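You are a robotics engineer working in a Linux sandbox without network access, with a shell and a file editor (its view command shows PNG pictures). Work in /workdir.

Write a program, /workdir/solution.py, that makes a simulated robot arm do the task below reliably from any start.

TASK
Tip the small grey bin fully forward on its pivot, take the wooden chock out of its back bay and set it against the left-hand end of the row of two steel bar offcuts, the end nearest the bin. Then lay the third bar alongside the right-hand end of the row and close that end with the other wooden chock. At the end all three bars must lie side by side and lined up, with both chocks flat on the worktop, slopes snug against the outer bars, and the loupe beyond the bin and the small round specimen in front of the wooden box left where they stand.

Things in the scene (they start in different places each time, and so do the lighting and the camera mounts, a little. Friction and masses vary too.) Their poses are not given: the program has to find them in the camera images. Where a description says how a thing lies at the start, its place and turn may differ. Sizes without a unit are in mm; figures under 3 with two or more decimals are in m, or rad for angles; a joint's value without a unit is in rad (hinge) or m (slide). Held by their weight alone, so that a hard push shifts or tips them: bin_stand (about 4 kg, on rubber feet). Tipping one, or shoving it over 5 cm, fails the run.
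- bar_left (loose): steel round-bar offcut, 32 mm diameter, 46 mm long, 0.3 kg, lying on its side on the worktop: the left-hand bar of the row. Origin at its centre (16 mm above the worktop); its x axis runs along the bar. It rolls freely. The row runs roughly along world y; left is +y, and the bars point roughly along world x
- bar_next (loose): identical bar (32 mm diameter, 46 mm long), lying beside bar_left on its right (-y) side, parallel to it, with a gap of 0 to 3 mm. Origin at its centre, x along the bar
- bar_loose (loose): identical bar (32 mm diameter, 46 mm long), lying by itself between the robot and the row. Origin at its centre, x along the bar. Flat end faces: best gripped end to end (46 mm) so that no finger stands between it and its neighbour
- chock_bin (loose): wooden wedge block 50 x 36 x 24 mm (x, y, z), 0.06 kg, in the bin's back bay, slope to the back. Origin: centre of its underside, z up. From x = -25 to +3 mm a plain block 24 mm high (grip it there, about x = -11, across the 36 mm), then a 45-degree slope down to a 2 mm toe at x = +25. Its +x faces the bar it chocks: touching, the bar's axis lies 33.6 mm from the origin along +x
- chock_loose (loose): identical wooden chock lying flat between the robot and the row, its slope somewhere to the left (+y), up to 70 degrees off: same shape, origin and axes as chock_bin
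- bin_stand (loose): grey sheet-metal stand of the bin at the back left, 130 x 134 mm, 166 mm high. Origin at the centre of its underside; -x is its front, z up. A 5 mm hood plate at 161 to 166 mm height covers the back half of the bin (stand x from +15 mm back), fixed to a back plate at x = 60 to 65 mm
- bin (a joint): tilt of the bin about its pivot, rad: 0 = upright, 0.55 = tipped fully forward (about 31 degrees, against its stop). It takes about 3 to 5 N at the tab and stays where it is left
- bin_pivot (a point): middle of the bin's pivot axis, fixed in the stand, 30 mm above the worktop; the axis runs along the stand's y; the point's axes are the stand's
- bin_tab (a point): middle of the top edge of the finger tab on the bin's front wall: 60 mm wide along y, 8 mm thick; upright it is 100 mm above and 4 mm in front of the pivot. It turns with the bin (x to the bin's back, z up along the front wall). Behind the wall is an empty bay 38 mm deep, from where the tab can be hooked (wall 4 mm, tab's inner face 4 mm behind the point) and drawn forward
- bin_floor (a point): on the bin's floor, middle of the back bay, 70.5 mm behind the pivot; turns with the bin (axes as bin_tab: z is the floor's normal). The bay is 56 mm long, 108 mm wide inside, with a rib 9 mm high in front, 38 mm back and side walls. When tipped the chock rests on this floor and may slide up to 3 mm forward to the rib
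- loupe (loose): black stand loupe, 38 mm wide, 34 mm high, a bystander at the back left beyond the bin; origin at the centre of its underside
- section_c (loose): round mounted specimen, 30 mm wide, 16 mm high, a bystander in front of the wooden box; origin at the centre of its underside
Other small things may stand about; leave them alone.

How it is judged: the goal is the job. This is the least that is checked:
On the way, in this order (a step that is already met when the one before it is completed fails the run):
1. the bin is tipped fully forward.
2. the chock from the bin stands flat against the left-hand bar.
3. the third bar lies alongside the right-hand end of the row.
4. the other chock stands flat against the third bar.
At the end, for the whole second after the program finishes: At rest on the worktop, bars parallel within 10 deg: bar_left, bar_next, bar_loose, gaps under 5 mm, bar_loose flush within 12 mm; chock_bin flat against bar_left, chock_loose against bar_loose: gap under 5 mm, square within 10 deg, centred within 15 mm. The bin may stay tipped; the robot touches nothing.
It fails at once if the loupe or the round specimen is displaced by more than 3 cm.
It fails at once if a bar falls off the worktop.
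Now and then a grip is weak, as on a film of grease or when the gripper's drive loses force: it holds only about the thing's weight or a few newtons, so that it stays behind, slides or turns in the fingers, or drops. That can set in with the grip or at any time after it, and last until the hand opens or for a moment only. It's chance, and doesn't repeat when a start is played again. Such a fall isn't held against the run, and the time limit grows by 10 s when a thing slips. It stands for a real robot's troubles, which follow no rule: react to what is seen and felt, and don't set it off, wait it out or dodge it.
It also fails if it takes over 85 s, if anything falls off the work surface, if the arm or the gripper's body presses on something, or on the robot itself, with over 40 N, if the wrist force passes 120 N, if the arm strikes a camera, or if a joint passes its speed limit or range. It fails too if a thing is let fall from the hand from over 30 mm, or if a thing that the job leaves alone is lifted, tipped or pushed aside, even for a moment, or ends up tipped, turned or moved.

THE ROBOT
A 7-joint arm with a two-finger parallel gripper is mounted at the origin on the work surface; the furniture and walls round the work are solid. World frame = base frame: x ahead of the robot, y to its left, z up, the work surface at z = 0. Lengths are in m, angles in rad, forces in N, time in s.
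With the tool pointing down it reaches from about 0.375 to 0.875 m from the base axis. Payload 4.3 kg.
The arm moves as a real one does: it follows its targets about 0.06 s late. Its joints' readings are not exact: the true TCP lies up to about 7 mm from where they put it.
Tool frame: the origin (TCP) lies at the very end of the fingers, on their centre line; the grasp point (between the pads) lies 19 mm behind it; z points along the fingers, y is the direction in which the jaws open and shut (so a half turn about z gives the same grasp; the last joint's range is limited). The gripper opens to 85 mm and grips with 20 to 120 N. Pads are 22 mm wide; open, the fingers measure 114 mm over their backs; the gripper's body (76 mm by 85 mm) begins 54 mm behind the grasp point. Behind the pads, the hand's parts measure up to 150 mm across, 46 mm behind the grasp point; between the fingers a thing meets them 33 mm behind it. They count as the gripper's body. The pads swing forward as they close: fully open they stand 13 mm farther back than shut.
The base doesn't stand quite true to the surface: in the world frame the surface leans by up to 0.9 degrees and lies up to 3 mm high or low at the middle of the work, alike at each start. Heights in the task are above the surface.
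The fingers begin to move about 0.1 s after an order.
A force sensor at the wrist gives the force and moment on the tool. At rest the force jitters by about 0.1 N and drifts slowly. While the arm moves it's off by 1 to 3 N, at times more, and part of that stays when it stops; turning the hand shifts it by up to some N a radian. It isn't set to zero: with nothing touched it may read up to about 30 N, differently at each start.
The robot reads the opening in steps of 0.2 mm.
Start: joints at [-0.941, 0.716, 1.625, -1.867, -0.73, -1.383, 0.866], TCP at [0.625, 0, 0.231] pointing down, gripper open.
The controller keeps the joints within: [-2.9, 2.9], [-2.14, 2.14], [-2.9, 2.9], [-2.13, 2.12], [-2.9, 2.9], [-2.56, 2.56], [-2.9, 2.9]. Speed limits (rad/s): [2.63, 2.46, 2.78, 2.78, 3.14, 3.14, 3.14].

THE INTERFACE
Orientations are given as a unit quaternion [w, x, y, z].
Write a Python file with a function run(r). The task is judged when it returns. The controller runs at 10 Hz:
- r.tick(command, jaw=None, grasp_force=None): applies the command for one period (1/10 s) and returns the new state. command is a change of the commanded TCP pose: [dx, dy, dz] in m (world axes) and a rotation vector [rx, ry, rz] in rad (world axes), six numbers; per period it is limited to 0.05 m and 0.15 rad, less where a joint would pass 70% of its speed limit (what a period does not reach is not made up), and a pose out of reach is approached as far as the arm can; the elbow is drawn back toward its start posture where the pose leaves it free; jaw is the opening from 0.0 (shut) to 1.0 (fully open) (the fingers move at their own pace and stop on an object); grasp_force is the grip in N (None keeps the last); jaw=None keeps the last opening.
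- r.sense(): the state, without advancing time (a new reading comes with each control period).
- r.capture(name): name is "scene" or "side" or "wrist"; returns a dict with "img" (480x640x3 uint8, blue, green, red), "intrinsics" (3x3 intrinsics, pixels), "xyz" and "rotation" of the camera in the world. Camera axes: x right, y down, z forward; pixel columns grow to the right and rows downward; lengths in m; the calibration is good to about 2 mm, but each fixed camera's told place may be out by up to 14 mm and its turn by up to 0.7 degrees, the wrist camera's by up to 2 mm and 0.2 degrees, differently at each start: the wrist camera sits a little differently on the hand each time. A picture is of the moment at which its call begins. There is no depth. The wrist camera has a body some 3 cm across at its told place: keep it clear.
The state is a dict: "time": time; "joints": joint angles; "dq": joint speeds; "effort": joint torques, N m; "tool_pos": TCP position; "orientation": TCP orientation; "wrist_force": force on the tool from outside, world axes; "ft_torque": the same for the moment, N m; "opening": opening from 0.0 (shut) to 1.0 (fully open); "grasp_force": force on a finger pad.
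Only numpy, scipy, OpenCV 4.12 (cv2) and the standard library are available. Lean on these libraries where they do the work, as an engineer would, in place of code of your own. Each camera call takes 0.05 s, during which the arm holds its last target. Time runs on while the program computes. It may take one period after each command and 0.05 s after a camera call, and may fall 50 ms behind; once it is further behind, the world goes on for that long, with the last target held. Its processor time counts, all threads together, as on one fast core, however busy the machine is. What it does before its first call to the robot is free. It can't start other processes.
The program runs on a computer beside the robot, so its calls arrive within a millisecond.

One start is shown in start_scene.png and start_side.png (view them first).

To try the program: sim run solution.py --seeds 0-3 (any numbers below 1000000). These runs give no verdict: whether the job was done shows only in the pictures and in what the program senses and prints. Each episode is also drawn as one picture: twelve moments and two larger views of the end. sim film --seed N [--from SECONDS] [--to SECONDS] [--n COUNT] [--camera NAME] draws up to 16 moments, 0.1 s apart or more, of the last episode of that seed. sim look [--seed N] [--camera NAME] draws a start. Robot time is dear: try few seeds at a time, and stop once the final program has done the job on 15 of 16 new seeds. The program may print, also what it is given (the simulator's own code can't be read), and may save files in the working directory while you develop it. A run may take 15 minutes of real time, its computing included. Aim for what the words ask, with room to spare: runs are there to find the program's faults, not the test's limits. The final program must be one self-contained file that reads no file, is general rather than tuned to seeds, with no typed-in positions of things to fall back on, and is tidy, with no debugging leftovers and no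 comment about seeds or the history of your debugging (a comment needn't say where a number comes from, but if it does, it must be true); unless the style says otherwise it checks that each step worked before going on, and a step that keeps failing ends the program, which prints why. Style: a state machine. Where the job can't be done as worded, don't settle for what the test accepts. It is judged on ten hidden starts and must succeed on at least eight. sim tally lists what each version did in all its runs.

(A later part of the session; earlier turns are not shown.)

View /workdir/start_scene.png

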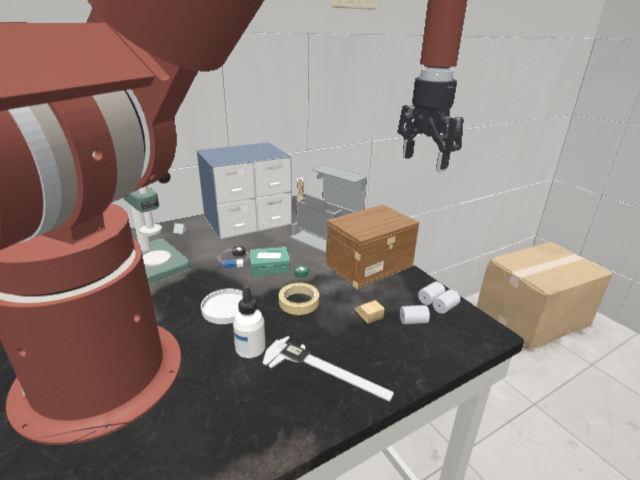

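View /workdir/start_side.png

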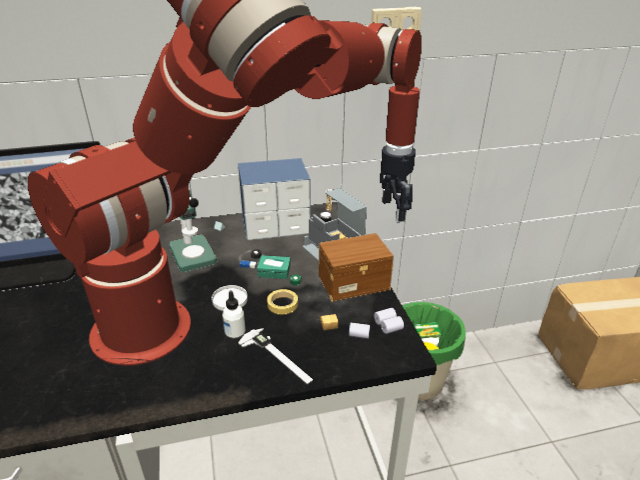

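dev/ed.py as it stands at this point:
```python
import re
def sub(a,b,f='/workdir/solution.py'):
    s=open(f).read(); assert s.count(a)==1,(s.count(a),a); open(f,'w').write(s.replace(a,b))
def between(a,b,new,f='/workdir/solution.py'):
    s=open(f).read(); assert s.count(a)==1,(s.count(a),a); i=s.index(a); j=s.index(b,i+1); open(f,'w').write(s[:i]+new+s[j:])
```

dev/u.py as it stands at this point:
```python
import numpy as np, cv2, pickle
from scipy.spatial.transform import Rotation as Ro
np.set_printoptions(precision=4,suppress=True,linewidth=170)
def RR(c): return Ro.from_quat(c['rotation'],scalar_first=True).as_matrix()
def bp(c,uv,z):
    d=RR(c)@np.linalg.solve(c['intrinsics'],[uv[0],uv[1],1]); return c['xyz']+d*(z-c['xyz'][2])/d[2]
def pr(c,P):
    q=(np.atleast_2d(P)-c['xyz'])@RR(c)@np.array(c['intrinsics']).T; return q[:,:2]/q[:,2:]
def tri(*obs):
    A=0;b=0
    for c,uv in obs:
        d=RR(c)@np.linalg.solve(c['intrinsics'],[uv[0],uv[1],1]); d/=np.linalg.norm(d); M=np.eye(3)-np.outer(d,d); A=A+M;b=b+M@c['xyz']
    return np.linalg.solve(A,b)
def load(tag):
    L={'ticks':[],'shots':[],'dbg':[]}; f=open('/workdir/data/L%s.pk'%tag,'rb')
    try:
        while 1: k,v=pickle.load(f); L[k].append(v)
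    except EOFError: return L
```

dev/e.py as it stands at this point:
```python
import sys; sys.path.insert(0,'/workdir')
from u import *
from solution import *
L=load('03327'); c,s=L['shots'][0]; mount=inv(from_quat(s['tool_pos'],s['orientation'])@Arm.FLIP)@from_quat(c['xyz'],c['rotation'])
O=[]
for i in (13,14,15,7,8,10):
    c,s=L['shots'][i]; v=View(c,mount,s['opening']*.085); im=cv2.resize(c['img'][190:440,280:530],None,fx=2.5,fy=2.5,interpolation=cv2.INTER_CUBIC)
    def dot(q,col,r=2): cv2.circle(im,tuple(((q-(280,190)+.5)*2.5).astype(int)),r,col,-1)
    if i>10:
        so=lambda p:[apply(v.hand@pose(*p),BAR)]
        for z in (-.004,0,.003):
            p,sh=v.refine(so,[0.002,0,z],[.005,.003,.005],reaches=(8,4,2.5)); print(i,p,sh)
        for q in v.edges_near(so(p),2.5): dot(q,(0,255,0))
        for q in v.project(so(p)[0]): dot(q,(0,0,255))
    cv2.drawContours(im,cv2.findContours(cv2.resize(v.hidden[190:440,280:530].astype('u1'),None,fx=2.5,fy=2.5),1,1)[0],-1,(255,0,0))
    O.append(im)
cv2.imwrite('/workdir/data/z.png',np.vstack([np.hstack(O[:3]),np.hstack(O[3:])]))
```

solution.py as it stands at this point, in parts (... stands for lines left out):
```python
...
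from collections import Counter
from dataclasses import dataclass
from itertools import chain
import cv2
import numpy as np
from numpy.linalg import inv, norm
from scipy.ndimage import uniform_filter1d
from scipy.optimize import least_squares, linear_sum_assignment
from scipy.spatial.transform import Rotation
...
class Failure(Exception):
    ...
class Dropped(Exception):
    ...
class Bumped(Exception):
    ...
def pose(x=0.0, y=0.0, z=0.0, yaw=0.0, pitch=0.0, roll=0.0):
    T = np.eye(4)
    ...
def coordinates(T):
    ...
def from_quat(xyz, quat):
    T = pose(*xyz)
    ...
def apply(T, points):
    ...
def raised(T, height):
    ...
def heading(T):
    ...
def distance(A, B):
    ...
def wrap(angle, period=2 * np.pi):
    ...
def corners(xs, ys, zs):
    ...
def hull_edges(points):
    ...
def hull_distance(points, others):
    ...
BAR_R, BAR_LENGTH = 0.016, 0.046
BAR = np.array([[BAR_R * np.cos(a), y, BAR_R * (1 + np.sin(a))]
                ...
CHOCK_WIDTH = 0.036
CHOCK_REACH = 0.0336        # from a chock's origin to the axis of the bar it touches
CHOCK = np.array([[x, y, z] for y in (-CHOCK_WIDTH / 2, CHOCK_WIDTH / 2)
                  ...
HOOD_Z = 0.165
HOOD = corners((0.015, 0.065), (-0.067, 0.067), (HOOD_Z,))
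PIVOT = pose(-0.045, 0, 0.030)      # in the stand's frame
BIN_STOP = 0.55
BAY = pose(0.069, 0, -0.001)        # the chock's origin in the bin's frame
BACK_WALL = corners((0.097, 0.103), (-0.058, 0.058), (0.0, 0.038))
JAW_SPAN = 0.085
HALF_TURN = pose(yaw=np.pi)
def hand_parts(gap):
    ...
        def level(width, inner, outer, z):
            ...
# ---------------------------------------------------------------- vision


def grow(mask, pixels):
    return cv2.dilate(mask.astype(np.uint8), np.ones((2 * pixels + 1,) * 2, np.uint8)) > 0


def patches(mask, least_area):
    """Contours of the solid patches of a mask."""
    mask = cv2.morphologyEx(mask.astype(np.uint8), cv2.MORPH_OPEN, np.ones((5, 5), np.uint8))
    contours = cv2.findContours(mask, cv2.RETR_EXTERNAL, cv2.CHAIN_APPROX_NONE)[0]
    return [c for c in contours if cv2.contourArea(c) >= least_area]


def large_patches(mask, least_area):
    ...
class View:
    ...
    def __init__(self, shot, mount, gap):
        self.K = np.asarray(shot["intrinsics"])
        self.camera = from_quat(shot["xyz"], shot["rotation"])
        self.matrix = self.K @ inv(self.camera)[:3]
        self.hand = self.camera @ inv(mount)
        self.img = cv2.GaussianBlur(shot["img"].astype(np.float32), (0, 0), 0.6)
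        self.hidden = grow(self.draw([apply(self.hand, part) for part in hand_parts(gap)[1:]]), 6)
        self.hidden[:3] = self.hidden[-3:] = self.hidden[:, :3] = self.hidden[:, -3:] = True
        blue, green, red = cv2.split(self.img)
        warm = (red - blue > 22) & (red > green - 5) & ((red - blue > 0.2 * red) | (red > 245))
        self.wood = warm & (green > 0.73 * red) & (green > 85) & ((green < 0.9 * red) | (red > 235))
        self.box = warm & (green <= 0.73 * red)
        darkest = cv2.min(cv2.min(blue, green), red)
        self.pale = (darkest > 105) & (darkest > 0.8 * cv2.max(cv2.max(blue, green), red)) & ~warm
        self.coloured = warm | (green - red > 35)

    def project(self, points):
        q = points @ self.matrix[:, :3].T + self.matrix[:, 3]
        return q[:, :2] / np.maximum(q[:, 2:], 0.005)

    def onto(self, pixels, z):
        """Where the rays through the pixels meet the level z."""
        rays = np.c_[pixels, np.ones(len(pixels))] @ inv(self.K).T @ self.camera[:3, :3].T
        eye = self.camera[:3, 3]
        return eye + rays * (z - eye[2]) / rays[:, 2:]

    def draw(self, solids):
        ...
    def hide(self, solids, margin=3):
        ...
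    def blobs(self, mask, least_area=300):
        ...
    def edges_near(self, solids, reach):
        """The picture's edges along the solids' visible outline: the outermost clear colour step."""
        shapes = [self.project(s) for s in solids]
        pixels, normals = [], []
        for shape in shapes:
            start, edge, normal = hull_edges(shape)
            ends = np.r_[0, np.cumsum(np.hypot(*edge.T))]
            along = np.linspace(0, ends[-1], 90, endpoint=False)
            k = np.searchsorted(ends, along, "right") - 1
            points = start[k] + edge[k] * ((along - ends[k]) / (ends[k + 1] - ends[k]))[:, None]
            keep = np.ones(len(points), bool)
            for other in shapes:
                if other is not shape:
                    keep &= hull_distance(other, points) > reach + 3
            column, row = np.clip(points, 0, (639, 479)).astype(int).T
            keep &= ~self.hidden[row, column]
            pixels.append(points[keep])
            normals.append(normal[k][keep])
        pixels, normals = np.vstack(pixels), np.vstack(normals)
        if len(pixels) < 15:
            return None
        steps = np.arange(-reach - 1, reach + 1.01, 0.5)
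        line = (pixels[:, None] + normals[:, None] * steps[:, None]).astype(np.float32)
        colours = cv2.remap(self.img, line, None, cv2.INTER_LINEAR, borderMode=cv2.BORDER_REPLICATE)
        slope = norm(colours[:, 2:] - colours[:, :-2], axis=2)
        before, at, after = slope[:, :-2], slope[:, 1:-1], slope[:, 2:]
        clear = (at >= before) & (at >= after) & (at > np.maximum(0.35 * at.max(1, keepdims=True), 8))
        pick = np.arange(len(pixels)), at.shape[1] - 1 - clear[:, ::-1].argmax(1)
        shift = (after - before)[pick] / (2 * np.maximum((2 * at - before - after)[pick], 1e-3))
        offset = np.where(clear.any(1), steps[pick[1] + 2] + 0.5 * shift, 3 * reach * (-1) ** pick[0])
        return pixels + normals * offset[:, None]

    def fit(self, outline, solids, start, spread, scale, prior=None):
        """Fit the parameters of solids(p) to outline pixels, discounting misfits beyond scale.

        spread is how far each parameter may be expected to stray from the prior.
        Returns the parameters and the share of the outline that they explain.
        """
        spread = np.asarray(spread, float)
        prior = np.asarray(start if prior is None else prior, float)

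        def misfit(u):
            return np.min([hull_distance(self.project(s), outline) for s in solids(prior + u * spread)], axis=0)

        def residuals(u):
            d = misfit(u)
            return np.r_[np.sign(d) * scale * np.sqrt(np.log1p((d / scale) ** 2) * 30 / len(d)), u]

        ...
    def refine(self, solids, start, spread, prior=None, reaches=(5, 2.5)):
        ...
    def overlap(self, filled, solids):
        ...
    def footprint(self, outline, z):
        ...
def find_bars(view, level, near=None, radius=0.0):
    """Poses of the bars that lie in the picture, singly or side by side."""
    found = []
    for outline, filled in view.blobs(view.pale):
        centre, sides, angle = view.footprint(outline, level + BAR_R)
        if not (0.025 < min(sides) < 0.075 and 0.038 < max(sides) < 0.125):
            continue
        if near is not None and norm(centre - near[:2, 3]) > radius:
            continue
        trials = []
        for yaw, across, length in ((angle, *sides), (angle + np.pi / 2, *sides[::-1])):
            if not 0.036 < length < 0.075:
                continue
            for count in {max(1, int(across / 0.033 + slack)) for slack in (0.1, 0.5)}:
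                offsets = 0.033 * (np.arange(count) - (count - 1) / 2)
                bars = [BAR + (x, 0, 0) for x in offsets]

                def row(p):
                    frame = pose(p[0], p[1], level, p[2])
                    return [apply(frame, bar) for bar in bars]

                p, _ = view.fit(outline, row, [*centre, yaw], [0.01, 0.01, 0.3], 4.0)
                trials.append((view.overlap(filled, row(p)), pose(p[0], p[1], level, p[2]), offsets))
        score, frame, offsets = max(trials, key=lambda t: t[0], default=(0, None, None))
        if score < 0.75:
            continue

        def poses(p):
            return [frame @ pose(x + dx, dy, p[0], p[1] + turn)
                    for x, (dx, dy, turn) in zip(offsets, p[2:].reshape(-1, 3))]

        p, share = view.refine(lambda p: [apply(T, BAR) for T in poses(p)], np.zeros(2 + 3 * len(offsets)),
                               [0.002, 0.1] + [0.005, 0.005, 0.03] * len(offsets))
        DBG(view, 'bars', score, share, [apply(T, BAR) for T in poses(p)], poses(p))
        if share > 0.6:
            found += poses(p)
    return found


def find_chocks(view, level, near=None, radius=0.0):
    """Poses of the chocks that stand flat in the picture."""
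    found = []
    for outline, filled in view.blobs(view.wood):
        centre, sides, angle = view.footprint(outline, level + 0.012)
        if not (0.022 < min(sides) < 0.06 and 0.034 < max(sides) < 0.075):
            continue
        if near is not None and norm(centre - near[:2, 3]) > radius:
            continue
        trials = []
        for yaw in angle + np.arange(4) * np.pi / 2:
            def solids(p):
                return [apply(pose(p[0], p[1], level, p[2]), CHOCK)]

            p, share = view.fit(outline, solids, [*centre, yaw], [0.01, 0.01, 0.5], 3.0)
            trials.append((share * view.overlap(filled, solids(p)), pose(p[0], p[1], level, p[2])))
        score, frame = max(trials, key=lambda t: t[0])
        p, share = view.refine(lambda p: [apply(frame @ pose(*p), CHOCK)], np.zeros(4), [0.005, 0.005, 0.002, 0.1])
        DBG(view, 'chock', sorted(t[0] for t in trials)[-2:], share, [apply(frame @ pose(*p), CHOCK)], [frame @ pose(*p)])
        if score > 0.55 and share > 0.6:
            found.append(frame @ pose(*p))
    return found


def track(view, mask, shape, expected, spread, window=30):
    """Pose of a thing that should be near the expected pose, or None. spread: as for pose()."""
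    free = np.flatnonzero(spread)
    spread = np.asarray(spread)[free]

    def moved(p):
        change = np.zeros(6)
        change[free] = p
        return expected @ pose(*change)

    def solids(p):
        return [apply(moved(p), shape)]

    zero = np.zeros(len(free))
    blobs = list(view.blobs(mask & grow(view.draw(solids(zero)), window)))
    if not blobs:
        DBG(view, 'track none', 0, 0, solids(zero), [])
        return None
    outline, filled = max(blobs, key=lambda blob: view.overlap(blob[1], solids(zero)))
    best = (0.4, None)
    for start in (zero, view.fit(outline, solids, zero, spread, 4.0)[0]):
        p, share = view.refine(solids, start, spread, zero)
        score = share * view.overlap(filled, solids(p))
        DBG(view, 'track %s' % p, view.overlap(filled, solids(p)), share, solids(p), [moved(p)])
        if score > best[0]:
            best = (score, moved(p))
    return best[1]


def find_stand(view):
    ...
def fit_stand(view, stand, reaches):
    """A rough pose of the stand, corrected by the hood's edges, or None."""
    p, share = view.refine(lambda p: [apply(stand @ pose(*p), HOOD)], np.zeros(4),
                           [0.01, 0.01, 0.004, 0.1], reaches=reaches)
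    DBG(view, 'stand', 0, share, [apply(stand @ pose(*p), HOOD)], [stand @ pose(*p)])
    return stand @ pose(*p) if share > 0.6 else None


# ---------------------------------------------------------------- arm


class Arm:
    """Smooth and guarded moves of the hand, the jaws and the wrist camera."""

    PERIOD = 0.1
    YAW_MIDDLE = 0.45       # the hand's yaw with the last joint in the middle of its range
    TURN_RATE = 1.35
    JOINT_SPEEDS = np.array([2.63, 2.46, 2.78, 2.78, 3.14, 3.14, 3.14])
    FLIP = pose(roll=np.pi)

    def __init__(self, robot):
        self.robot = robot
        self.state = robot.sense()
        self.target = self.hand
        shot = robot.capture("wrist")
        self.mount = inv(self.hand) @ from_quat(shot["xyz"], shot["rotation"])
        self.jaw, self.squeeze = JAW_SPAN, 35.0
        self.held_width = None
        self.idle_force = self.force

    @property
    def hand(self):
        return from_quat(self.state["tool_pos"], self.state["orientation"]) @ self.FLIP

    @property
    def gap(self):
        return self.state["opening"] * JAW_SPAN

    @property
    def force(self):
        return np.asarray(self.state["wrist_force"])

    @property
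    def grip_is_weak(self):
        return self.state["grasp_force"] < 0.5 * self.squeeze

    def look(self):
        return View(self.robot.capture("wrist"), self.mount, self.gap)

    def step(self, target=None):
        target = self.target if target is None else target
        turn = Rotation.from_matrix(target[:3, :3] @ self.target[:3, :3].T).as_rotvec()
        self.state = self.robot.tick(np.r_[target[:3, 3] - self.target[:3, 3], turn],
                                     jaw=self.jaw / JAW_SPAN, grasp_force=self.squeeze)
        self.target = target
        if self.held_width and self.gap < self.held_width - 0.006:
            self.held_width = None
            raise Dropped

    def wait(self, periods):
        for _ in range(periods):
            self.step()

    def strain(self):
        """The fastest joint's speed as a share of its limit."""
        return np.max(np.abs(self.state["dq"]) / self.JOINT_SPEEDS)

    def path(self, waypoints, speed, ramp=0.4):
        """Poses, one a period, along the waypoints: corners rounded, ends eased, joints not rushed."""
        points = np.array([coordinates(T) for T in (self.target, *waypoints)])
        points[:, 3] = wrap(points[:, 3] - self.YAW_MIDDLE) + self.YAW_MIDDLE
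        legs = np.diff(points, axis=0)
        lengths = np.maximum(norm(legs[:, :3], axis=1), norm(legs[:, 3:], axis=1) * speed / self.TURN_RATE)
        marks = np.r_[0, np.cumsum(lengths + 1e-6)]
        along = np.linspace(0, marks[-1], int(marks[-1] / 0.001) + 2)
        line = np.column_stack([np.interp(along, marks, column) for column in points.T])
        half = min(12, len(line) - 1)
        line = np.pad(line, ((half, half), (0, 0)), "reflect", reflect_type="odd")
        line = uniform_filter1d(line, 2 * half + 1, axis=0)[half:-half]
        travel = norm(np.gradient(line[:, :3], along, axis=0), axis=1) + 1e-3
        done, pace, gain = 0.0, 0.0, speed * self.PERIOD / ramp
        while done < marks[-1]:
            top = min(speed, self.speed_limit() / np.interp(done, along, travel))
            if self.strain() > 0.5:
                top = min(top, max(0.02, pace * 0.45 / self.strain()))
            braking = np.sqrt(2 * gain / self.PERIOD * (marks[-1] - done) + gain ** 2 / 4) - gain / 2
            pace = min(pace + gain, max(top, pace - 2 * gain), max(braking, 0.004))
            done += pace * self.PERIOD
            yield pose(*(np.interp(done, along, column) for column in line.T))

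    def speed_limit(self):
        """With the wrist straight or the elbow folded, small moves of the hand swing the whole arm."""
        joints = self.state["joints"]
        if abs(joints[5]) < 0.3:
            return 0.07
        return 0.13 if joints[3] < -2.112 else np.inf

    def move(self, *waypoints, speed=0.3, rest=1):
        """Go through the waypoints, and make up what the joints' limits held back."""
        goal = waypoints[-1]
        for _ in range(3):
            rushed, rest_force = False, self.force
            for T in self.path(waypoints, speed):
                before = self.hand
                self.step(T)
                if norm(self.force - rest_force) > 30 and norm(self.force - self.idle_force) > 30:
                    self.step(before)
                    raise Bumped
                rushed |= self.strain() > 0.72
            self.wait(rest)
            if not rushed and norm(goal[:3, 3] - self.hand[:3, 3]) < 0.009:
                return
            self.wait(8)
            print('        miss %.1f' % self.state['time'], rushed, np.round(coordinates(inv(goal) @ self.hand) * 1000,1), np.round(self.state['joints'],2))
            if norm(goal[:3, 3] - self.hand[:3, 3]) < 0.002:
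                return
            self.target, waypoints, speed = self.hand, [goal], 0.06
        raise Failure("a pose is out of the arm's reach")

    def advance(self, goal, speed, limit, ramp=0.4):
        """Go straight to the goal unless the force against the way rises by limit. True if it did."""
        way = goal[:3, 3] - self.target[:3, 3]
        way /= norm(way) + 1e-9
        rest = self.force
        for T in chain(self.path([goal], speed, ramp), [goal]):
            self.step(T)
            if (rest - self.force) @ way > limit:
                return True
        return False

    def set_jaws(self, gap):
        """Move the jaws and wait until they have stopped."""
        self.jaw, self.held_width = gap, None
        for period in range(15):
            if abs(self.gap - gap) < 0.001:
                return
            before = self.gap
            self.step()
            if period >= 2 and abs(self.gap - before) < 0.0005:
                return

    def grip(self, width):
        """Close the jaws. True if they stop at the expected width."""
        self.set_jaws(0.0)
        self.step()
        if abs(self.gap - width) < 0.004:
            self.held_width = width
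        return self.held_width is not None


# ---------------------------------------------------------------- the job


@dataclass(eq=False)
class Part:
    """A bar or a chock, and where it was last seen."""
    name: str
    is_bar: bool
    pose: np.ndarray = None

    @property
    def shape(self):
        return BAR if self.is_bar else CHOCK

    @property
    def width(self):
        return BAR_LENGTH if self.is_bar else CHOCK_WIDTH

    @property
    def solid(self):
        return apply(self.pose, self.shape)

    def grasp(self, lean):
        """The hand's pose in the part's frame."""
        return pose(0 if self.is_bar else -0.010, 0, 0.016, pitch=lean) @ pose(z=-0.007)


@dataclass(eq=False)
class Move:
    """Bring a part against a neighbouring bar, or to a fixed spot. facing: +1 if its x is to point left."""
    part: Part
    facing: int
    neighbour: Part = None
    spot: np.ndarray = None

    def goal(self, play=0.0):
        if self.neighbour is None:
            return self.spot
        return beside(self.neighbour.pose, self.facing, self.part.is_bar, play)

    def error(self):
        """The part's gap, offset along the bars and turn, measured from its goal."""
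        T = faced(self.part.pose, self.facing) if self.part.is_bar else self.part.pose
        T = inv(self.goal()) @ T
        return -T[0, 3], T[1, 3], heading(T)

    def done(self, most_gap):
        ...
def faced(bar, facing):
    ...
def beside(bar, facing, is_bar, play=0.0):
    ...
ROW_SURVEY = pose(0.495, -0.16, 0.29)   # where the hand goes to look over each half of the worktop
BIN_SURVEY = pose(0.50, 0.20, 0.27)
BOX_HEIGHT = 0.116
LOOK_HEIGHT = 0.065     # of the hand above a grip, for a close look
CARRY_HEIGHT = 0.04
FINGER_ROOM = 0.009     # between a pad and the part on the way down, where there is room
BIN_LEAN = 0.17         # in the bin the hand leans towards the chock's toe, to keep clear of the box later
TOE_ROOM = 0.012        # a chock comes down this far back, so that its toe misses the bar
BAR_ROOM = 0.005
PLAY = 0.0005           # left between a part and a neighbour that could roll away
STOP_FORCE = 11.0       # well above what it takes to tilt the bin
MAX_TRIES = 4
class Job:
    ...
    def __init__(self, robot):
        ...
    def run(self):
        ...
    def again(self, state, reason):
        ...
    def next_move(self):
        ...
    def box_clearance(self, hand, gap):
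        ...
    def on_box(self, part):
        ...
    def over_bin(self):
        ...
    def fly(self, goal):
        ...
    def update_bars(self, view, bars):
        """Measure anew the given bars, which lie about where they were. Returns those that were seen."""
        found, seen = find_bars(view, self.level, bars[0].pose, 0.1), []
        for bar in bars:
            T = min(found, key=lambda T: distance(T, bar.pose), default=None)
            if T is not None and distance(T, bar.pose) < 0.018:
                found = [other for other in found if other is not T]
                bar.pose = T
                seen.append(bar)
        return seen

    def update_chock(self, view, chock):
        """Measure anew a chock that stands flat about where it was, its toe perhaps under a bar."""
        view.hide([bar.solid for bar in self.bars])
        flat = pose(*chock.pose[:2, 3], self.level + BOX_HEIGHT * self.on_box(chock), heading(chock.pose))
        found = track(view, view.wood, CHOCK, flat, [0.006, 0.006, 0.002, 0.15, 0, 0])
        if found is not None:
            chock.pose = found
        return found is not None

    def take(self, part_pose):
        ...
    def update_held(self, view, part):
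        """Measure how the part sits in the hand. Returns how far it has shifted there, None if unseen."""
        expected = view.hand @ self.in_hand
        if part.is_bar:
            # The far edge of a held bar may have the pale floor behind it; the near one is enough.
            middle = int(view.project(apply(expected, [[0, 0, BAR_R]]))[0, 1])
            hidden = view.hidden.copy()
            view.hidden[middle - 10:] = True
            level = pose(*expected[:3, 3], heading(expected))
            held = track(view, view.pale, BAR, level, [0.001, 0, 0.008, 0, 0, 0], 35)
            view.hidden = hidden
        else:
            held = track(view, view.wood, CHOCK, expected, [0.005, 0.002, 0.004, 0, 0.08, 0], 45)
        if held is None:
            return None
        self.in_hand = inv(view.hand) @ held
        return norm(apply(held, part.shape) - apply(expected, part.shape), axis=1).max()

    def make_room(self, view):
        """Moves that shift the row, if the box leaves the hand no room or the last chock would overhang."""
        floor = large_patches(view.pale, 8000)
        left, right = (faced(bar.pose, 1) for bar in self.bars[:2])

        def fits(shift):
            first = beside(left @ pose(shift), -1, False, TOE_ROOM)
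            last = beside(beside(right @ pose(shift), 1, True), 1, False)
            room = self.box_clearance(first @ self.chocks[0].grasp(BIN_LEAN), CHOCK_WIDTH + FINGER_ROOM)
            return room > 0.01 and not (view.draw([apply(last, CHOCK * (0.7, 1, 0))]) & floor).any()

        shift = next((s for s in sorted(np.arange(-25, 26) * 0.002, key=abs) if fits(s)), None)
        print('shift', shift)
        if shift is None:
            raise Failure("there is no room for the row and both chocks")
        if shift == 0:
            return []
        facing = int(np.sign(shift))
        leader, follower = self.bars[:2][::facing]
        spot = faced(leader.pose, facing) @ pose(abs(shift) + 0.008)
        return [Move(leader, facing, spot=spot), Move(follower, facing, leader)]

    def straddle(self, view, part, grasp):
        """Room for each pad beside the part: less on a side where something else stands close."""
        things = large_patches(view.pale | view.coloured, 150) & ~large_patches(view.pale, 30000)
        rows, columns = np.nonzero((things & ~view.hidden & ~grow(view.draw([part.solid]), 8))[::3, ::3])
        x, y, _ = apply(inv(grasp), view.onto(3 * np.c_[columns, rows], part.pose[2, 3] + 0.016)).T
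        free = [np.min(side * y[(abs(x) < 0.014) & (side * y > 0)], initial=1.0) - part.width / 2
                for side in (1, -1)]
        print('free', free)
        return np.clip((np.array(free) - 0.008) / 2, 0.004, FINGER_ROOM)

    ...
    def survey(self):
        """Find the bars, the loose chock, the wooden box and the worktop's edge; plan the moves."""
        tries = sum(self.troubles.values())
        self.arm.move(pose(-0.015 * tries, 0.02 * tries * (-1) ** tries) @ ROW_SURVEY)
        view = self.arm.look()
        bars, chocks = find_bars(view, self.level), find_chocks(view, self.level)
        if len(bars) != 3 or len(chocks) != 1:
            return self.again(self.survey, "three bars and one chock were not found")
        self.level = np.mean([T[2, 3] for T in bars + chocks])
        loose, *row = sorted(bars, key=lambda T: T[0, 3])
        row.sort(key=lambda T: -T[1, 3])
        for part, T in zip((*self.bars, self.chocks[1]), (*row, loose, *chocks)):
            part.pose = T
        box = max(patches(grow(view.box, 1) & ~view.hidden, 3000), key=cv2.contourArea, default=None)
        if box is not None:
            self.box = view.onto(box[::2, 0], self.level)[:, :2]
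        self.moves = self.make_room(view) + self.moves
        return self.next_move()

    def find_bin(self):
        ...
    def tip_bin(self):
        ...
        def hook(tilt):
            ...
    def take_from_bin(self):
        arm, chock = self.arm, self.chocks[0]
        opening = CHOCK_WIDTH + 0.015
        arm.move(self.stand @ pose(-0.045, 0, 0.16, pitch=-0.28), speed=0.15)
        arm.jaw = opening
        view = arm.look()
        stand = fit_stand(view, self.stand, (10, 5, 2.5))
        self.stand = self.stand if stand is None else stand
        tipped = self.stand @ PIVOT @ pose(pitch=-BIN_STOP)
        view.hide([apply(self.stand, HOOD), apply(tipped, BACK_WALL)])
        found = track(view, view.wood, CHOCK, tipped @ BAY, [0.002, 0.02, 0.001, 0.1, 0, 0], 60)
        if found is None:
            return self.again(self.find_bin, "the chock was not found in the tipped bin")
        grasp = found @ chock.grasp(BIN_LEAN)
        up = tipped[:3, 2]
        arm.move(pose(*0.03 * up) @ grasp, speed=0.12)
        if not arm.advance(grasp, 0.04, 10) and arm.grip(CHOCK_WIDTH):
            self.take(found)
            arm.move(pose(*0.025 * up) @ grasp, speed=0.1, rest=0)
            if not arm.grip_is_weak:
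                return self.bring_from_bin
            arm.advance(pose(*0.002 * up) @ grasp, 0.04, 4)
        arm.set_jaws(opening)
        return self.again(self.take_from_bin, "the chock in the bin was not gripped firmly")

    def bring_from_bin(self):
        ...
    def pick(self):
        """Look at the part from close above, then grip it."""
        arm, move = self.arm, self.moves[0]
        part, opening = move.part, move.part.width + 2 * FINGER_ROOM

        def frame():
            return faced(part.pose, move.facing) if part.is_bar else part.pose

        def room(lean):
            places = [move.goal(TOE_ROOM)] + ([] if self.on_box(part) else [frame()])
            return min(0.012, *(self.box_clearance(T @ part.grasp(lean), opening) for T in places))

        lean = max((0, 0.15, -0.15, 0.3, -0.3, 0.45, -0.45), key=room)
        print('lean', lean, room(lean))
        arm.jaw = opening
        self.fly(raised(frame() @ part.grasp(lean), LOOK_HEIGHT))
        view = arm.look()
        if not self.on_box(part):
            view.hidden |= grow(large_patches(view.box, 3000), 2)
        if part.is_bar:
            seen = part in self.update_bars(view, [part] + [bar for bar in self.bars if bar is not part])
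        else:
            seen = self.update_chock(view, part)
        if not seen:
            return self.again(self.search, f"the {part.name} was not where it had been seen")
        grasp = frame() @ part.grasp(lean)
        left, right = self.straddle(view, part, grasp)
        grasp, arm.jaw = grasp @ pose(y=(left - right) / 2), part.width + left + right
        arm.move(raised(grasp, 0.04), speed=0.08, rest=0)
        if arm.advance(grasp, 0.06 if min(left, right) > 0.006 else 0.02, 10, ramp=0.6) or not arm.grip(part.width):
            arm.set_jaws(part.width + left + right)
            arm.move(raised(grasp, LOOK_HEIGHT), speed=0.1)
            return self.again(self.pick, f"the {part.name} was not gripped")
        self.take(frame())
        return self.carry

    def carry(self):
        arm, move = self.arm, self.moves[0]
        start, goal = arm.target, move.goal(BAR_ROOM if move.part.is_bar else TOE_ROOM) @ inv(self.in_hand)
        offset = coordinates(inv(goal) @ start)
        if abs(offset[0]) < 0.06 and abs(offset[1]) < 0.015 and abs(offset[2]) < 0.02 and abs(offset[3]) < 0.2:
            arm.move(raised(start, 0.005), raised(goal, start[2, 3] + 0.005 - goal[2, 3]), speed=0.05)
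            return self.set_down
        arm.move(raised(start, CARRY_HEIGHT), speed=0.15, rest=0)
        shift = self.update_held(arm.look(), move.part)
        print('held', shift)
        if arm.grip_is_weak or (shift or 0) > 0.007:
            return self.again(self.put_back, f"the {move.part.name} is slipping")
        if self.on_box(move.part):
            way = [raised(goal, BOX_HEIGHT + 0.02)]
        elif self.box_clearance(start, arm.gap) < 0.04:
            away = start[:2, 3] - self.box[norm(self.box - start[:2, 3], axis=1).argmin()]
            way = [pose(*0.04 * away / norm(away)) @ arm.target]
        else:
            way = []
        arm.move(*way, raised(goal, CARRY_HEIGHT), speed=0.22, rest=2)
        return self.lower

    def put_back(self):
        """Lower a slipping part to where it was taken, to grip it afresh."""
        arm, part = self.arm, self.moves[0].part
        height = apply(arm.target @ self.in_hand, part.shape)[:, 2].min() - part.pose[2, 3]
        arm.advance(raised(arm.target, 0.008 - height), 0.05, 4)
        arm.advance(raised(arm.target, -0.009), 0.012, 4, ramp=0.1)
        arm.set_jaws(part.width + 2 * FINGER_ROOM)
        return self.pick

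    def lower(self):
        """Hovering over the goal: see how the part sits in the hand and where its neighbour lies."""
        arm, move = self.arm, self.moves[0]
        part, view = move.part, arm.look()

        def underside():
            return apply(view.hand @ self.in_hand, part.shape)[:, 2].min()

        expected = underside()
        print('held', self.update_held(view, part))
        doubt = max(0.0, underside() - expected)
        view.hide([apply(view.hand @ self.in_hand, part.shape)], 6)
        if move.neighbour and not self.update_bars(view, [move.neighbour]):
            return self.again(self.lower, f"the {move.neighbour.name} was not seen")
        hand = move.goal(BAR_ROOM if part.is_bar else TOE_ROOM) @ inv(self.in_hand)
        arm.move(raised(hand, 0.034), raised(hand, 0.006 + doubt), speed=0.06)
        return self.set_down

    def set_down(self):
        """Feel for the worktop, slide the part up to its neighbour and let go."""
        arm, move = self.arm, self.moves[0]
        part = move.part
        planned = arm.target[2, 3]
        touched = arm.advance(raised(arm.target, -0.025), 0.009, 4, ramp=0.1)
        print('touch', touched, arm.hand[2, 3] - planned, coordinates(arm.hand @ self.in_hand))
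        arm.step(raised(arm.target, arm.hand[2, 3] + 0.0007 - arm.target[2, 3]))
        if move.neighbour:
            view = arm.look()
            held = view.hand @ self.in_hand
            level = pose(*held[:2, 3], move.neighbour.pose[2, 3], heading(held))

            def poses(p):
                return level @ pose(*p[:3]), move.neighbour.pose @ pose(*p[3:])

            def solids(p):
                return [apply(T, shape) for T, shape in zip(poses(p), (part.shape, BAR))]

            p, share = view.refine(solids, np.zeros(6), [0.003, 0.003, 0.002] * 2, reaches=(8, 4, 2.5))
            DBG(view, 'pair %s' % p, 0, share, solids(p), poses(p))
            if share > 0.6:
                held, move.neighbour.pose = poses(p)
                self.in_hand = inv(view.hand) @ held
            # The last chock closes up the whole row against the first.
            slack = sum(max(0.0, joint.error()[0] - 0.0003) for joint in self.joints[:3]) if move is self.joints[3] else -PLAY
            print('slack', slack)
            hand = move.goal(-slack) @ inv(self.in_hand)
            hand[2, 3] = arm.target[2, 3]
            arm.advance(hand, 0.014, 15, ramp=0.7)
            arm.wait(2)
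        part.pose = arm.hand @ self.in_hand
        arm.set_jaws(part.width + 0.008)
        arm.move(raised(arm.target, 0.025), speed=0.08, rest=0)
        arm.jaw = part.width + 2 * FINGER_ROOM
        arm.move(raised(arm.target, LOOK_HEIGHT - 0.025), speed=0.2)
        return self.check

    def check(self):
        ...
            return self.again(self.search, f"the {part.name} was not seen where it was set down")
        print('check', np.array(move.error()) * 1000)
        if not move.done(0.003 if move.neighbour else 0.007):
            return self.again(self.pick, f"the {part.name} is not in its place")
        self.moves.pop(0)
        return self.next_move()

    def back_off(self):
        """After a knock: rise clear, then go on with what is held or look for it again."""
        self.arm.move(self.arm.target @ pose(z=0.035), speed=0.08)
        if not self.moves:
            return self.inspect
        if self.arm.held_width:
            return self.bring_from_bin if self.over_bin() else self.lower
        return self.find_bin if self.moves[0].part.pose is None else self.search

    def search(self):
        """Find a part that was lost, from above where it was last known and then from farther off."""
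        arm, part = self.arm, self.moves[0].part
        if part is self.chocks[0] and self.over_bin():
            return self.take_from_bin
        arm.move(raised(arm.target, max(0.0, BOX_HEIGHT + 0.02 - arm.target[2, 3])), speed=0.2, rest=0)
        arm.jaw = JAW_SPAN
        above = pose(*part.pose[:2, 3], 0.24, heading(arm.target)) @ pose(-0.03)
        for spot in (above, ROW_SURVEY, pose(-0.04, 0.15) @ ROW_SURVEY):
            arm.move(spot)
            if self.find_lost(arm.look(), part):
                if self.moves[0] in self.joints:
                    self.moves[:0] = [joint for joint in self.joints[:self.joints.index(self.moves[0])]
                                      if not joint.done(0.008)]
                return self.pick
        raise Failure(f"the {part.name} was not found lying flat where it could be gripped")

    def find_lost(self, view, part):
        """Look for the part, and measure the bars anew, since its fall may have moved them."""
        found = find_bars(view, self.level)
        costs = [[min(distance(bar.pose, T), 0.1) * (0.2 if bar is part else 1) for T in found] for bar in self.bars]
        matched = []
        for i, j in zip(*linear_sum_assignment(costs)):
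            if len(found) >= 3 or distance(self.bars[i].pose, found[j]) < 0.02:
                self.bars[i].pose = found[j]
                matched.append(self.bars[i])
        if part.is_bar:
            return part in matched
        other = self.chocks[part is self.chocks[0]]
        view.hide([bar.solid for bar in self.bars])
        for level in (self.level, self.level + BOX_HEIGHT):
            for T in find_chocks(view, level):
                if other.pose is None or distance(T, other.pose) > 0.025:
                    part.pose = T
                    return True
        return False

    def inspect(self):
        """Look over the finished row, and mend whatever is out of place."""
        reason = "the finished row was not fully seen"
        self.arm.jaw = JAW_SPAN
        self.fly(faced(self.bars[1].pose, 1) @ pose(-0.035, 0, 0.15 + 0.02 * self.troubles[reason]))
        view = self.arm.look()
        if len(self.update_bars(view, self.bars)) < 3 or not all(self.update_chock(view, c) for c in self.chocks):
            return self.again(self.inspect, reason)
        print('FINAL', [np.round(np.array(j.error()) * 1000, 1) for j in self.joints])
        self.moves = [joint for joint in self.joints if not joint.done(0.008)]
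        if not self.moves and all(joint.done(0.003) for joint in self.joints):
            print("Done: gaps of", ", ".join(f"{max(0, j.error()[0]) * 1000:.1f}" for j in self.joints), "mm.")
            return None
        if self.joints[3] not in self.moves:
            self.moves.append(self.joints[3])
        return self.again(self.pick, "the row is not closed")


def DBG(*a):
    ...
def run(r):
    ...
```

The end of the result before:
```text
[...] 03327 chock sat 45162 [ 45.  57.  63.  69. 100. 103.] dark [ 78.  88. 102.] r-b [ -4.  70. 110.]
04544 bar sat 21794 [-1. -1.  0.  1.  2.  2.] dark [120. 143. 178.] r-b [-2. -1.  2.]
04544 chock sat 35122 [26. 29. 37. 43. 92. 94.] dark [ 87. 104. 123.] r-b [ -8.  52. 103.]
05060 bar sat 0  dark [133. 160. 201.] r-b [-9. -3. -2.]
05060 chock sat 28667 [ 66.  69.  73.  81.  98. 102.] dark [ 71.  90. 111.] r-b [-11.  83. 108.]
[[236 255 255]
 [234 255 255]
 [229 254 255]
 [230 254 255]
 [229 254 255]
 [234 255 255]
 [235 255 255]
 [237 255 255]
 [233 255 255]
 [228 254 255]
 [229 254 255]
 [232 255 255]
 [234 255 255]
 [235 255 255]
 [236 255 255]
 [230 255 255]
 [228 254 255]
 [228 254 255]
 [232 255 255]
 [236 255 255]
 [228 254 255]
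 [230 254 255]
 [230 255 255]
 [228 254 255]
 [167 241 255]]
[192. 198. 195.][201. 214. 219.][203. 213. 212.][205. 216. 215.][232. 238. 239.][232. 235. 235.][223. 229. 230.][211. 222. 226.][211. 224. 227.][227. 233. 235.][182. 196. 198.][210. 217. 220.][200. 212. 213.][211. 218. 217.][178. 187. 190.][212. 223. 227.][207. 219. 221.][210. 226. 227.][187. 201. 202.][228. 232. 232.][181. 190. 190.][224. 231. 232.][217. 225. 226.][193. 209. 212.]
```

```bash
cd /workdir; cat > dev/e4.py <<'E'
from ed import *
between("        blue, green, red = cv2.split","    def project",'''        blue, green, red = cv2.split(self.img)
        darkest, brightest = cv2.min(cv2.min(blue, green), red), cv2.max(cv2.max(blue, green), red)
        warmth, glaring = red - blue, cv2.min(red, green) > 250
        self.warm = (((warmth > 22) & (warmth > 0.2 * red) & (green < 0.9 * red))
                     | ((warmth > 30) & (red > 235)) | ((warmth > 12) & glaring))
        self.wood = self.warm & (green > 0.73 * red) & (green > 85)
        self.box = self.warm & (green <= 0.73 * red) & (warmth > 0.5 * red)
        self.green = green - red > 35
        self.grey = (darkest > 65) & (darkest > 0.8 * brightest) & ~self.warm
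        self.pale = self.grey & (darkest > 105)
        surround = cv2.blur(cv2.erode(darkest, np.ones((21, 21))), (9, 9))
        self.pale |= self.grey & grow(self.pale, 5) & (darkest > surround + 45)
        self.warm |= glaring

    def material(self, solid):
        """The mask that the picture should show just inside a solid's outline."""
        return self.warm if solid.shape == CHOCK.shape else self.grey

''')
between("        pixels, normals = [], []","        shift = (after",'''        steps = np.arange(-reach - 1, reach + 1.01, 0.5)
        pixels, normals, inside = [], [], []
        for solid, shape in zip(solids, shapes):
            start, edge, normal = hull_edges(shape)
            ends = np.r_[0, np.cumsum(np.hypot(*edge.T))]
            along = np.linspace(0, ends[-1], 90, endpoint=False)
            k = np.searchsorted(ends, along, "right") - 1
            points = start[k] + edge[k] * ((along - ends[k]) / (ends[k + 1] - ends[k]))[:, None]
            keep = ~look_up(self.hidden, points)
            for other in shapes:
                if other is not shape:
                    keep &= hull_distance(other, points) > reach + 3
            pixels.append(points[keep])
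            normals.append(normal[k][keep])
            inside.append(look_up(self.material(solid),
                                  pixels[-1][:, None] + normals[-1][:, None] * (steps[2:-2, None] - 2)))
        pixels, normals = np.vstack(pixels), np.vstack(normals)
        if len(pixels) < 15:
            return None
        line = (pixels[:, None] + normals[:, None] * steps[:, None]).astype(np.float32)
        colours = cv2.remap(self.img, line, None, cv2.INTER_LINEAR, borderMode=cv2.BORDER_REPLICATE)
        slope = norm(colours[:, 2:] - colours[:, :-2], axis=2)
        before, at, after = slope[:, :-2], slope[:, 1:-1], slope[:, 2:]
        clear = np.vstack(inside) & (at >= before) & (at >= after)
        clear &= at > np.maximum(0.35 * (at * clear).max(1, keepdims=True), 8)
        pick = np.arange(len(pixels)), at.shape[1] - 1 - clear[:, ::-1].argmax(1)
''')
sub('''def patches(''','''def look_up(mask, pixels):
    column, row = np.moveaxis(np.clip(pixels.round(), 0, np.array(mask.shape[::-1]) - 1).astype(int), -1, 0)
    return mask[row, column]


def patches(''')
sub('''    found = []
    for outline, filled in view.blobs(view.pale):''','''    rows = []
    for outline, filled in view.blobs(view.pale):''')
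between("        if score < 0.75:","def track",'''        if score > 0.75:
            bars = [frame @ pose(x) for x in offsets]
            adjoining = [r for r in rows if any(distance(A, B) < 0.04 for A in r for B in bars)]
            rows = [r for r in rows if not any(r is a for a in adjoining)] + [sum(adjoining, bars)]
    return [T for bars in rows for T in refine_bars(view, bars)]


def refine_bars(view, bars):
    """Rough poses of bars that lie side by side, corrected by the picture's edges."""
    def poses(p):
        return [T @ pose(dx, dy, p[0], turn) for T, (dx, dy, turn) in zip(bars, p[1:].reshape(-1, 3))]

    p, share = view.refine(lambda p: [apply(T, BAR) for T in poses(p)], np.zeros(1 + 3 * len(bars)),
                           [0.002] + [0.003, 0.005, 0.05] * len(bars))
    DBG(view, 'bars', 0, share, [apply(T, BAR) for T in poses(p)], poses(p))
    return poses(p) if share > 0.6 else []


def find_chocks(view, level, near=None, radius=0.0):
    """Poses of the chocks that stand flat in the picture."""
    def solids(p):
        return [apply(pose(*p), CHOCK)]

    found = []
    for outline, filled in view.blobs(view.wood):
        centre, sides, angle = view.footprint(outline, level + 0.012)
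        if not (0.022 < min(sides) < 0.06 and 0.034 < max(sides) < 0.075):
            continue
        if near is not None and norm(centre - near[:2, 3]) > radius:
            continue
        trials = []
        for yaw in angle + np.arange(4) * np.pi / 2:
            p, _ = view.fit(outline, solids, [*centre, level, yaw], [0.01, 0.01, 0.001, 0.5], 3.0)
            if view.overlap(filled, solids(p)) > 0.6:
                p, share = view.refine(solids, p, [0.005, 0.005, 0.002, 0.1])
                trials.append((share * view.overlap(filled, solids(p)) ** 0.5, p))
        score, p = max(trials, key=lambda t: t[0], default=(0, None))
        if trials: DBG(view, 'chock', sorted(t[0] for t in trials)[-2:], score, solids(p), [pose(*p)])
        if score > 0.7:
            found.append(pose(*p))
    return found


''')
sub("    best = (0.4, None)","    best = (0.55, None)")
sub("        score = share * view.overlap(filled, solids(p))\n        DBG(view, 'track","        score = share * view.overlap(filled, solids(p)) ** 0.5\n        DBG(view, 'track")
sub("            best = (score, moved(p))\n","            best = (score, moved(p))\n        if score > 0.9:\n            break\n")
sub("JAW_SPAN, 35.0","JAW_SPAN, 28.0")
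sub('''    def set_jaws(''','''    def touch_down(self):
        """Sink slowly until the worktop is felt. Returns the vertical force from before the touch."""
        rest = self.force[2]
        if not self.advance(raised(self.target, -0.022), 0.008, 3, ramp=0.1):
            raise Bumped
        self.step(raised(self.target, 0.0005 + min((self.force[2] - rest) / 50e3, 0.001)))
        return rest

    def slide(self, goal, rest):
        """Move level to the goal, keeping the held part resting lightly on the worktop."""
        goal = raised(goal, self.target[2, 3] - goal[2, 3])
        lift = 0.0
        for T in chain(self.path([goal], 0.016, 0.7), [goal] * 2):
            lift += np.clip((self.force[2] - rest - 5) / 40e3, -0.00012, 0.0004)
            self.step(raised(T, lift))

    def set_jaws(''')
between("    def error(self):","def faced",'''    def measure(self):
        """Note how the part lies; it and its neighbour must have been seen in the same picture."""
        T = faced(self.part.pose, self.facing) if self.part.is_bar else self.part.pose
        T = inv(self.goal()) @ T
        self.gap, self.offset, self.turn = -T[0, 3], T[1, 3], heading(T)

    def done(self, most_gap):
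        return abs(self.gap) < most_gap and abs(self.offset) < 0.007 and abs(self.turn) < 0.09


''')
sub("    spot: np.ndarray = None\n","    spot: np.ndarray = None\n    gap: float = 0.0        # how the part was last seen to lie, measured from its goal\n    offset: float = 0.0\n    turn: float = 0.0\n")
between("    def update_chock(self","    def take(",'''    def update_chock(self, view, joint):
        """Measure anew a chock that stands against its bar, the toe hidden under it."""
        expected = joint.goal(joint.gap) @ pose(y=joint.offset, yaw=joint.turn)
        if look_up(view.hidden, view.project(apply(expected, [[-0.028, 0, 0.024]])))[0]:
            return False
        view.hide([bar.solid for bar in self.bars])
        found = track(view, view.wood, CHOCK, expected, [0.006, 0.006, 0.0002, 0.15, 0, 0])
        if found is not None:
            joint.part.pose = found
        return found is not None

    def update_row(self, view, joints):
        """Measure the given joints of the row. Returns those that were seen."""
        seen = self.update_bars(view, self.bars)
        joints = [joint for joint in joints if joint.neighbour in (None, *seen)
                  and (joint.part in seen if joint.part.is_bar else self.update_chock(view, joint))]
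        for joint in joints:
            joint.measure()
        print('ROW', [(j.part.name[:5], np.round(np.array([j.gap, j.offset, j.turn]) * 1000, 1)) for j in joints])
        return joints

    def joints_before(self, move):
        return self.joints[:self.joints.index(move)] if move in self.joints else []

''')
sub("found, seen = find_bars(view, self.level, bars[0].pose, 0.1), []","found, seen = find_bars(view, self.level, view.hand, 0.14), []")
sub("held = track(view, view.pale, BAR, level, [0.001, 0, 0.008, 0, 0, 0], 35)","held = track(view, view.pale, BAR, level, [0.0005, 0, 0.008, 0, 0, 0], 35)")
sub('''        if held is None:
            return None
        self.in_hand''','''        if held is None:
            return None
        if apply(held, part.shape)[:, 2].mean() > apply(expected, part.shape)[:, 2].mean() + 0.002:
            return 0.0      # nothing slips upwards
        self.in_hand''')
sub("large_patches(view.pale | view.coloured, 150) & ~large_patches(view.pale, 30000)","large_patches(view.pale | view.wood | view.green, 150) & ~large_patches(view.pale, 30000)")
sub("        self.moves = self.make_room(view) + self.moves\n","        self.joints[0].measure()\n        self.moves = self.make_room(view) + self.moves\n")
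sub("bars, chocks = find_bars(view, self.level), find_chocks(view, self.level)","bars = find_bars(view, self.level)\n        chocks = [T for T in find_chocks(view, self.level) if T[1, 0] > 0]      # its slope faces left")
between("        if part.is_bar:\n            seen = part in","        left, right = self.straddle",'''        planned = frame()
        if part.is_bar:
            seen = part in self.update_bars(view, self.bars)
        elif distance(part.pose, move.goal()) < 0.015:
            seen = bool(self.update_row(view, [move]))
        else:
            found = find_chocks(view, self.level + BOX_HEIGHT * self.on_box(part), part.pose, 0.03)
            seen, part.pose = bool(found), found[0] if found else part.pose
        if not seen or abs(heading(inv(planned) @ frame())) > 0.3:
            return self.again(self.search, f"the {part.name} was not where it had been seen")
        grasp = frame() @ part.grasp(lean)
''')
sub("raised(goal, start[2, 3] + 0.005 - goal[2, 3]), speed=0.05)","raised(goal, start[2, 3] + 0.005 - goal[2, 3]), speed=0.05, rest=2)")
between("        height = apply(arm.target @ self.in_hand","    def lower",'''        height = apply(arm.target @ self.in_hand, part.shape)[:, 2].min() - part.pose[2, 3]
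        arm.move(raised(arm.target, 0.008 - height), speed=0.05, rest=2)
        arm.touch_down()
        arm.set_jaws(part.width + 2 * FINGER_ROOM)
        return self.pick

''')
sub('''        if move.neighbour and not self.update_bars(view, [move.neighbour]):''','''        if move.neighbour and move.neighbour not in self.update_bars(view, [b for b in self.bars if b is not part]):''')
between("        planned = arm.target[2, 3]\n","    def back_off",'''        planned = arm.target[2, 3]
        rest = arm.touch_down()
        print('touch', arm.hand[2, 3] - planned, coordinates(arm.hand @ self.in_hand))
        if move.neighbour:
            self.update_pair(arm.look(), part, move.neighbour)
            play = PLAY
            if move is self.joints[3]:      # the last chock closes up the whole row against the first
                play = -max(0.0, sum(joint.gap for joint in self.joints[:3]))
                for joint in self.joints[:3]:
                    joint.gap = 0.0
            print('play', play)
            arm.slide(move.goal(play) @ inv(self.in_hand), rest)
            for bar in self.bars if play < 0 else []:
                bar.pose = faced(bar.pose, 1) @ pose(-play)
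        part.pose = arm.hand @ self.in_hand
        move.gap = move.offset = move.turn = 0.0
        arm.set_jaws(part.width + 0.008)
        arm.move(raised(arm.target, 0.025), speed=0.1, rest=0)
        arm.jaw = part.width + 2 * FINGER_ROOM
        arm.move(raised(arm.target, LOOK_HEIGHT - 0.025), speed=0.2)
        return self.check

    def check(self):
        """See that the part lies where it should."""
        move = self.moves[0]
        if move not in self.update_row(self.arm.look(), (self.joints_before(move) + [move])):
            return self.again(self.search, f"the {move.part.name} was not seen where it was set down")
        if not move.done(0.0035 if move.neighbour else 0.007):
            return self.again(self.pick, f"the {move.part.name} is not in its place")
        self.moves.pop(0)
        return self.next_move()

''')
sub("(self.joints_before(move) + [move]))","self.joints_before(move) + [move])")
sub('''    def make_room(''','''    def update_pair(self, view, part, bar):
        """Measure together a held part that touches the worktop and the bar it is to meet."""
        held = view.hand @ self.in_hand
        level = pose(*held[:2, 3], bar.pose[2, 3], heading(held))
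        view.hide([other.solid for other in self.bars if other not in (part, bar)], 9)

        def poses(p):
            return level @ pose(p[1], p[2], p[0]), bar.pose @ pose(p[3], p[4], p[0])

        def solids(p):
            return [apply(T, shape) for T, shape in zip(poses(p), (part.shape, BAR))]

        p, share = view.refine(solids, np.zeros(5), [0.001] + [0.003] * 4, reaches=(8, 4, 2.5))
        DBG(view, 'pair %s' % p, 0, share, solids(p), poses(p))
        if share > 0.6:
            held, bar.pose = poses(p)
            self.in_hand = inv(view.hand) @ held

    def make_room(''')
between("            if self.find_lost(arm.look(), part):","        raise Failure(f\"the {part.name} was not found lying",'''            view = arm.look()
            if self.find_lost(view, part):
                earlier = self.update_row(view, self.joints_before(self.moves[0]))
                self.moves[:0] = [joint for joint in earlier if not joint.done(0.008)]
                return self.pick
''')
sub('''        view.hide([bar.solid for bar in self.bars])
        for level in''','''        for level in''')
between("        view = self.arm.look()\n        if len(self.update_bars","        self.moves = [joint for joint in self.joints if not",'''        if len(self.update_row(self.arm.look(), self.joints)) < len(self.joints):
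            return self.again(self.inspect, reason)
''')
sub("max(0, j.error()[0]) * 1000","max(0, joint.gap) * 1000")
sub(''':.1f}" for j in self.joints), "mm.")''',''':.1f}" for joint in self.joints), "mm.")''')
E
cd dev; python3 e4.py; cat > e.py <<'E'
import sys; sys.path.insert(0,'/workdir')
from u import *
import solution as S,time
from solution import *
S.DBG=lambda v,n,sc,sh,so,P: print('   ',n,np.round(sc,2),round(sh,2),*[coordinates(T)[:4] for T in P])
for t,I in (('04544',(1,15,17,18,24)),('03327',(1,5,7,27)),('06011',(1,2,18)),('05060',(1,18)),('04050',(1,18))):
    L=load(t); c,s=L['shots'][0]; mount=inv(from_quat(s['tool_pos'],s['orientation'])@Arm.FLIP)@from_quat(c['xyz'],c['rotation'])
    for i in I:
        c,s=L['shots'][i]; t0=time.time(); v=View(c,mount,s['opening']*.085); print(t,i); find_bars(v,0); find_chocks(v,0); print('    t %.2f'%(time.time()-t0))
    i=2 if t in('04544','03327') else 7; c,s=L['shots'][i]; find_stand(View(c,mount,0))
E
python3 e.py
```

```text
04544 1
    bars 0 1.0 [ 0.3958 -0.1764 -0.0001  1.3047]
    bars 0 1.0 [ 0.5534 -0.1425  0.0009  1.592 ] [ 0.5517 -0.1759  0.0009  1.5828]
    chock [0.68 0.94] 0.94 [ 0.4638 -0.0783 -0.0006  1.0852]
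    t 0.18
04544 15
    bars 0 0.99 [ 0.5568 -0.2131  0.0004  1.5815] [ 0.5565 -0.1797  0.0004  1.5653] [ 0.5582 -0.1474  0.0004  1.5827]
    chock [0.64 0.69] 0.69 [ 0.5599 -0.1119 -0.0032 -1.5626]
    chock [0.15 0.16] 0.16 [ 0.3423 -0.0049  0.0002 -0.315 ]
    chock [0.48 0.97] 0.97 [ 0.469  -0.0812 -0.0002  1.0751]
    t 0.36
04544 17
    bars 0 0.99 [ 0.5568 -0.213   0.0004  1.5809] [ 0.5565 -0.1797  0.0004  1.5623] [ 0.5581 -0.1474  0.0004  1.5839]
    chock [0.64 0.68] 0.68 [ 0.5599 -0.1119 -0.0031 -1.561 ]
    chock [0.44 0.99] 0.99 [ 0.4693 -0.0842 -0.0001  1.0852]
    t 0.28
04544 18
    bars 0 0.99 [ 0.5557 -0.211   0.0002  1.576 ] [ 0.5555 -0.1784  0.0002  1.5587] [ 0.5572 -0.1461  0.0002  1.5785]
    chock [0.48 0.66] 0.66 [ 0.5577 -0.1114 -0.0015 -1.5567]
    chock [0.59 0.96] 0.96 [ 0.4664 -0.0818 -0.001   1.096 ]
    t 0.30
04544 24
    bars 0 0.99 [ 0.5519 -0.2075  0.0005  1.5713] [ 0.5517 -0.1755  0.0005  1.5652] [ 0.5535 -0.1426  0.0005  1.5791]
    chock [0.56 0.86] 0.86 [ 0.5535 -0.2537  0.0002 -1.5524]
    chock [0.56 0.57] 0.57 [ 0.5535 -0.1013 -0.0001 -1.5415]
    t 0.29
    stand 0 0.9 [ 0.5153  0.2103 -0.0037  0.3004]
03327 1
    bars 0 0.9 [ 0.4587 -0.0586 -0.001   1.0887]
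    bars 0 1.0 [ 0.5493 -0.1821  0.0009  1.4052] [ 0.5537 -0.1497  0.0009  1.4164]
    chock [0.69 0.99] 0.99 [ 0.4446 -0.2286 -0.0001  2.2366]
    t 0.32
03327 5
    bars 0 0.64 [ 0.4516 -0.0521  0.0001  1.0899]
    bars 0 1.0 [ 0.5536 -0.1825  0.0009  1.3965] [ 0.5584 -0.1492  0.0009  1.409 ]
    t 0.13
03327 7
    bars 0 0.61 [ 0.4517 -0.0521  0.0002  1.0909]
    bars 0 1.0 [ 0.5525 -0.1847  0.      1.3964] [ 0.5573 -0.151   0.      1.4096]
    chock [0.56 0.78] 0.78 [ 0.5654 -0.104   0.0007  1.4136]
    t 0.24
03327 27
    bars 0 0.99 [ 0.5497 -0.1995  0.0005  1.4098] [ 0.5542 -0.167   0.0005  1.4147] [ 0.5585 -0.1354  0.0005  1.4007]
    chock [0.56 0.78] 0.78 [ 0.5424 -0.2456 -0.0006 -1.734 ]
    chock [0.56 0.62] 0.62 [ 0.5662 -0.0948 -0.0007 -1.73  ]
    t 0.38
    stand 0 0.92 [ 0.536   0.2139 -0.0045  0.1878]
06011 1
    bars 0 1.0 [ 0.4196 -0.0399 -0.001   1.186 ]
    bars 0 1.0 [ 0.5666 -0.1015  0.0005  1.7184] [ 0.5626 -0.0688  0.0005  1.7216]
    chock [0.41 0.75] 0.75 [ 0.4732 -0.178  -0.0017  2.7402]
    t 0.28
06011 2
    bars 0 1.0 [ 0.5712 -0.1046  0.0002  1.7142] [ 0.5672 -0.0712  0.0002  1.718 ]
    chock [0.51 0.93] 0.93 [ 0.4769 -0.1808 -0.0016  2.7431]
    t 0.24
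06011 18
    chock [0.51 0.99] 0.99 [ 0.4789 -0.1844  0.0004  2.7504]
    t 0.14
    stand 0 0.92 [ 0.5373  0.2155 -0.0045  0.3076]
05060 1
    bars 0 0.93 [ 0.5053 -0.0746 -0.0017  1.6847]
    bars 0 1.0 [ 0.6021 -0.1985 -0.0012  1.407 ] [ 0.6067 -0.1656 -0.0012  1.4124]
    chock [0.68 0.98] 0.98 [ 0.495  -0.2292 -0.0006  0.6315]
    t 0.26
05060 18
    bars 0 0.47 [ 0.599  -0.2135 -0.0002  1.3137]
    chock [0.5  0.99] 0.99 [ 0.4952 -0.2312 -0.0023  0.6319]
    t 0.14
    stand 0 0.98 [ 0.5442  0.214  -0.0052  0.2898]
04050 1
    bars 0 0.99 [ 0.4562 -0.2048  0.0002  1.3369]
    bars 0 1.0 [ 0.5679 -0.2064  0.0009  1.4075] [ 0.5719 -0.1741  0.0009  1.3998]
    chock [0.36 0.95] 0.95 [ 0.3986 -0.1046 -0.0008  1.9158]
    t 0.16
04050 18
    chock [0.46 0.96] 0.96 [ 0.4053 -0.1098 -0.0007  1.9207]
    t 0.08
    stand 0 0.94 [ 0.4991  0.216  -0.0038  0.1448]
```

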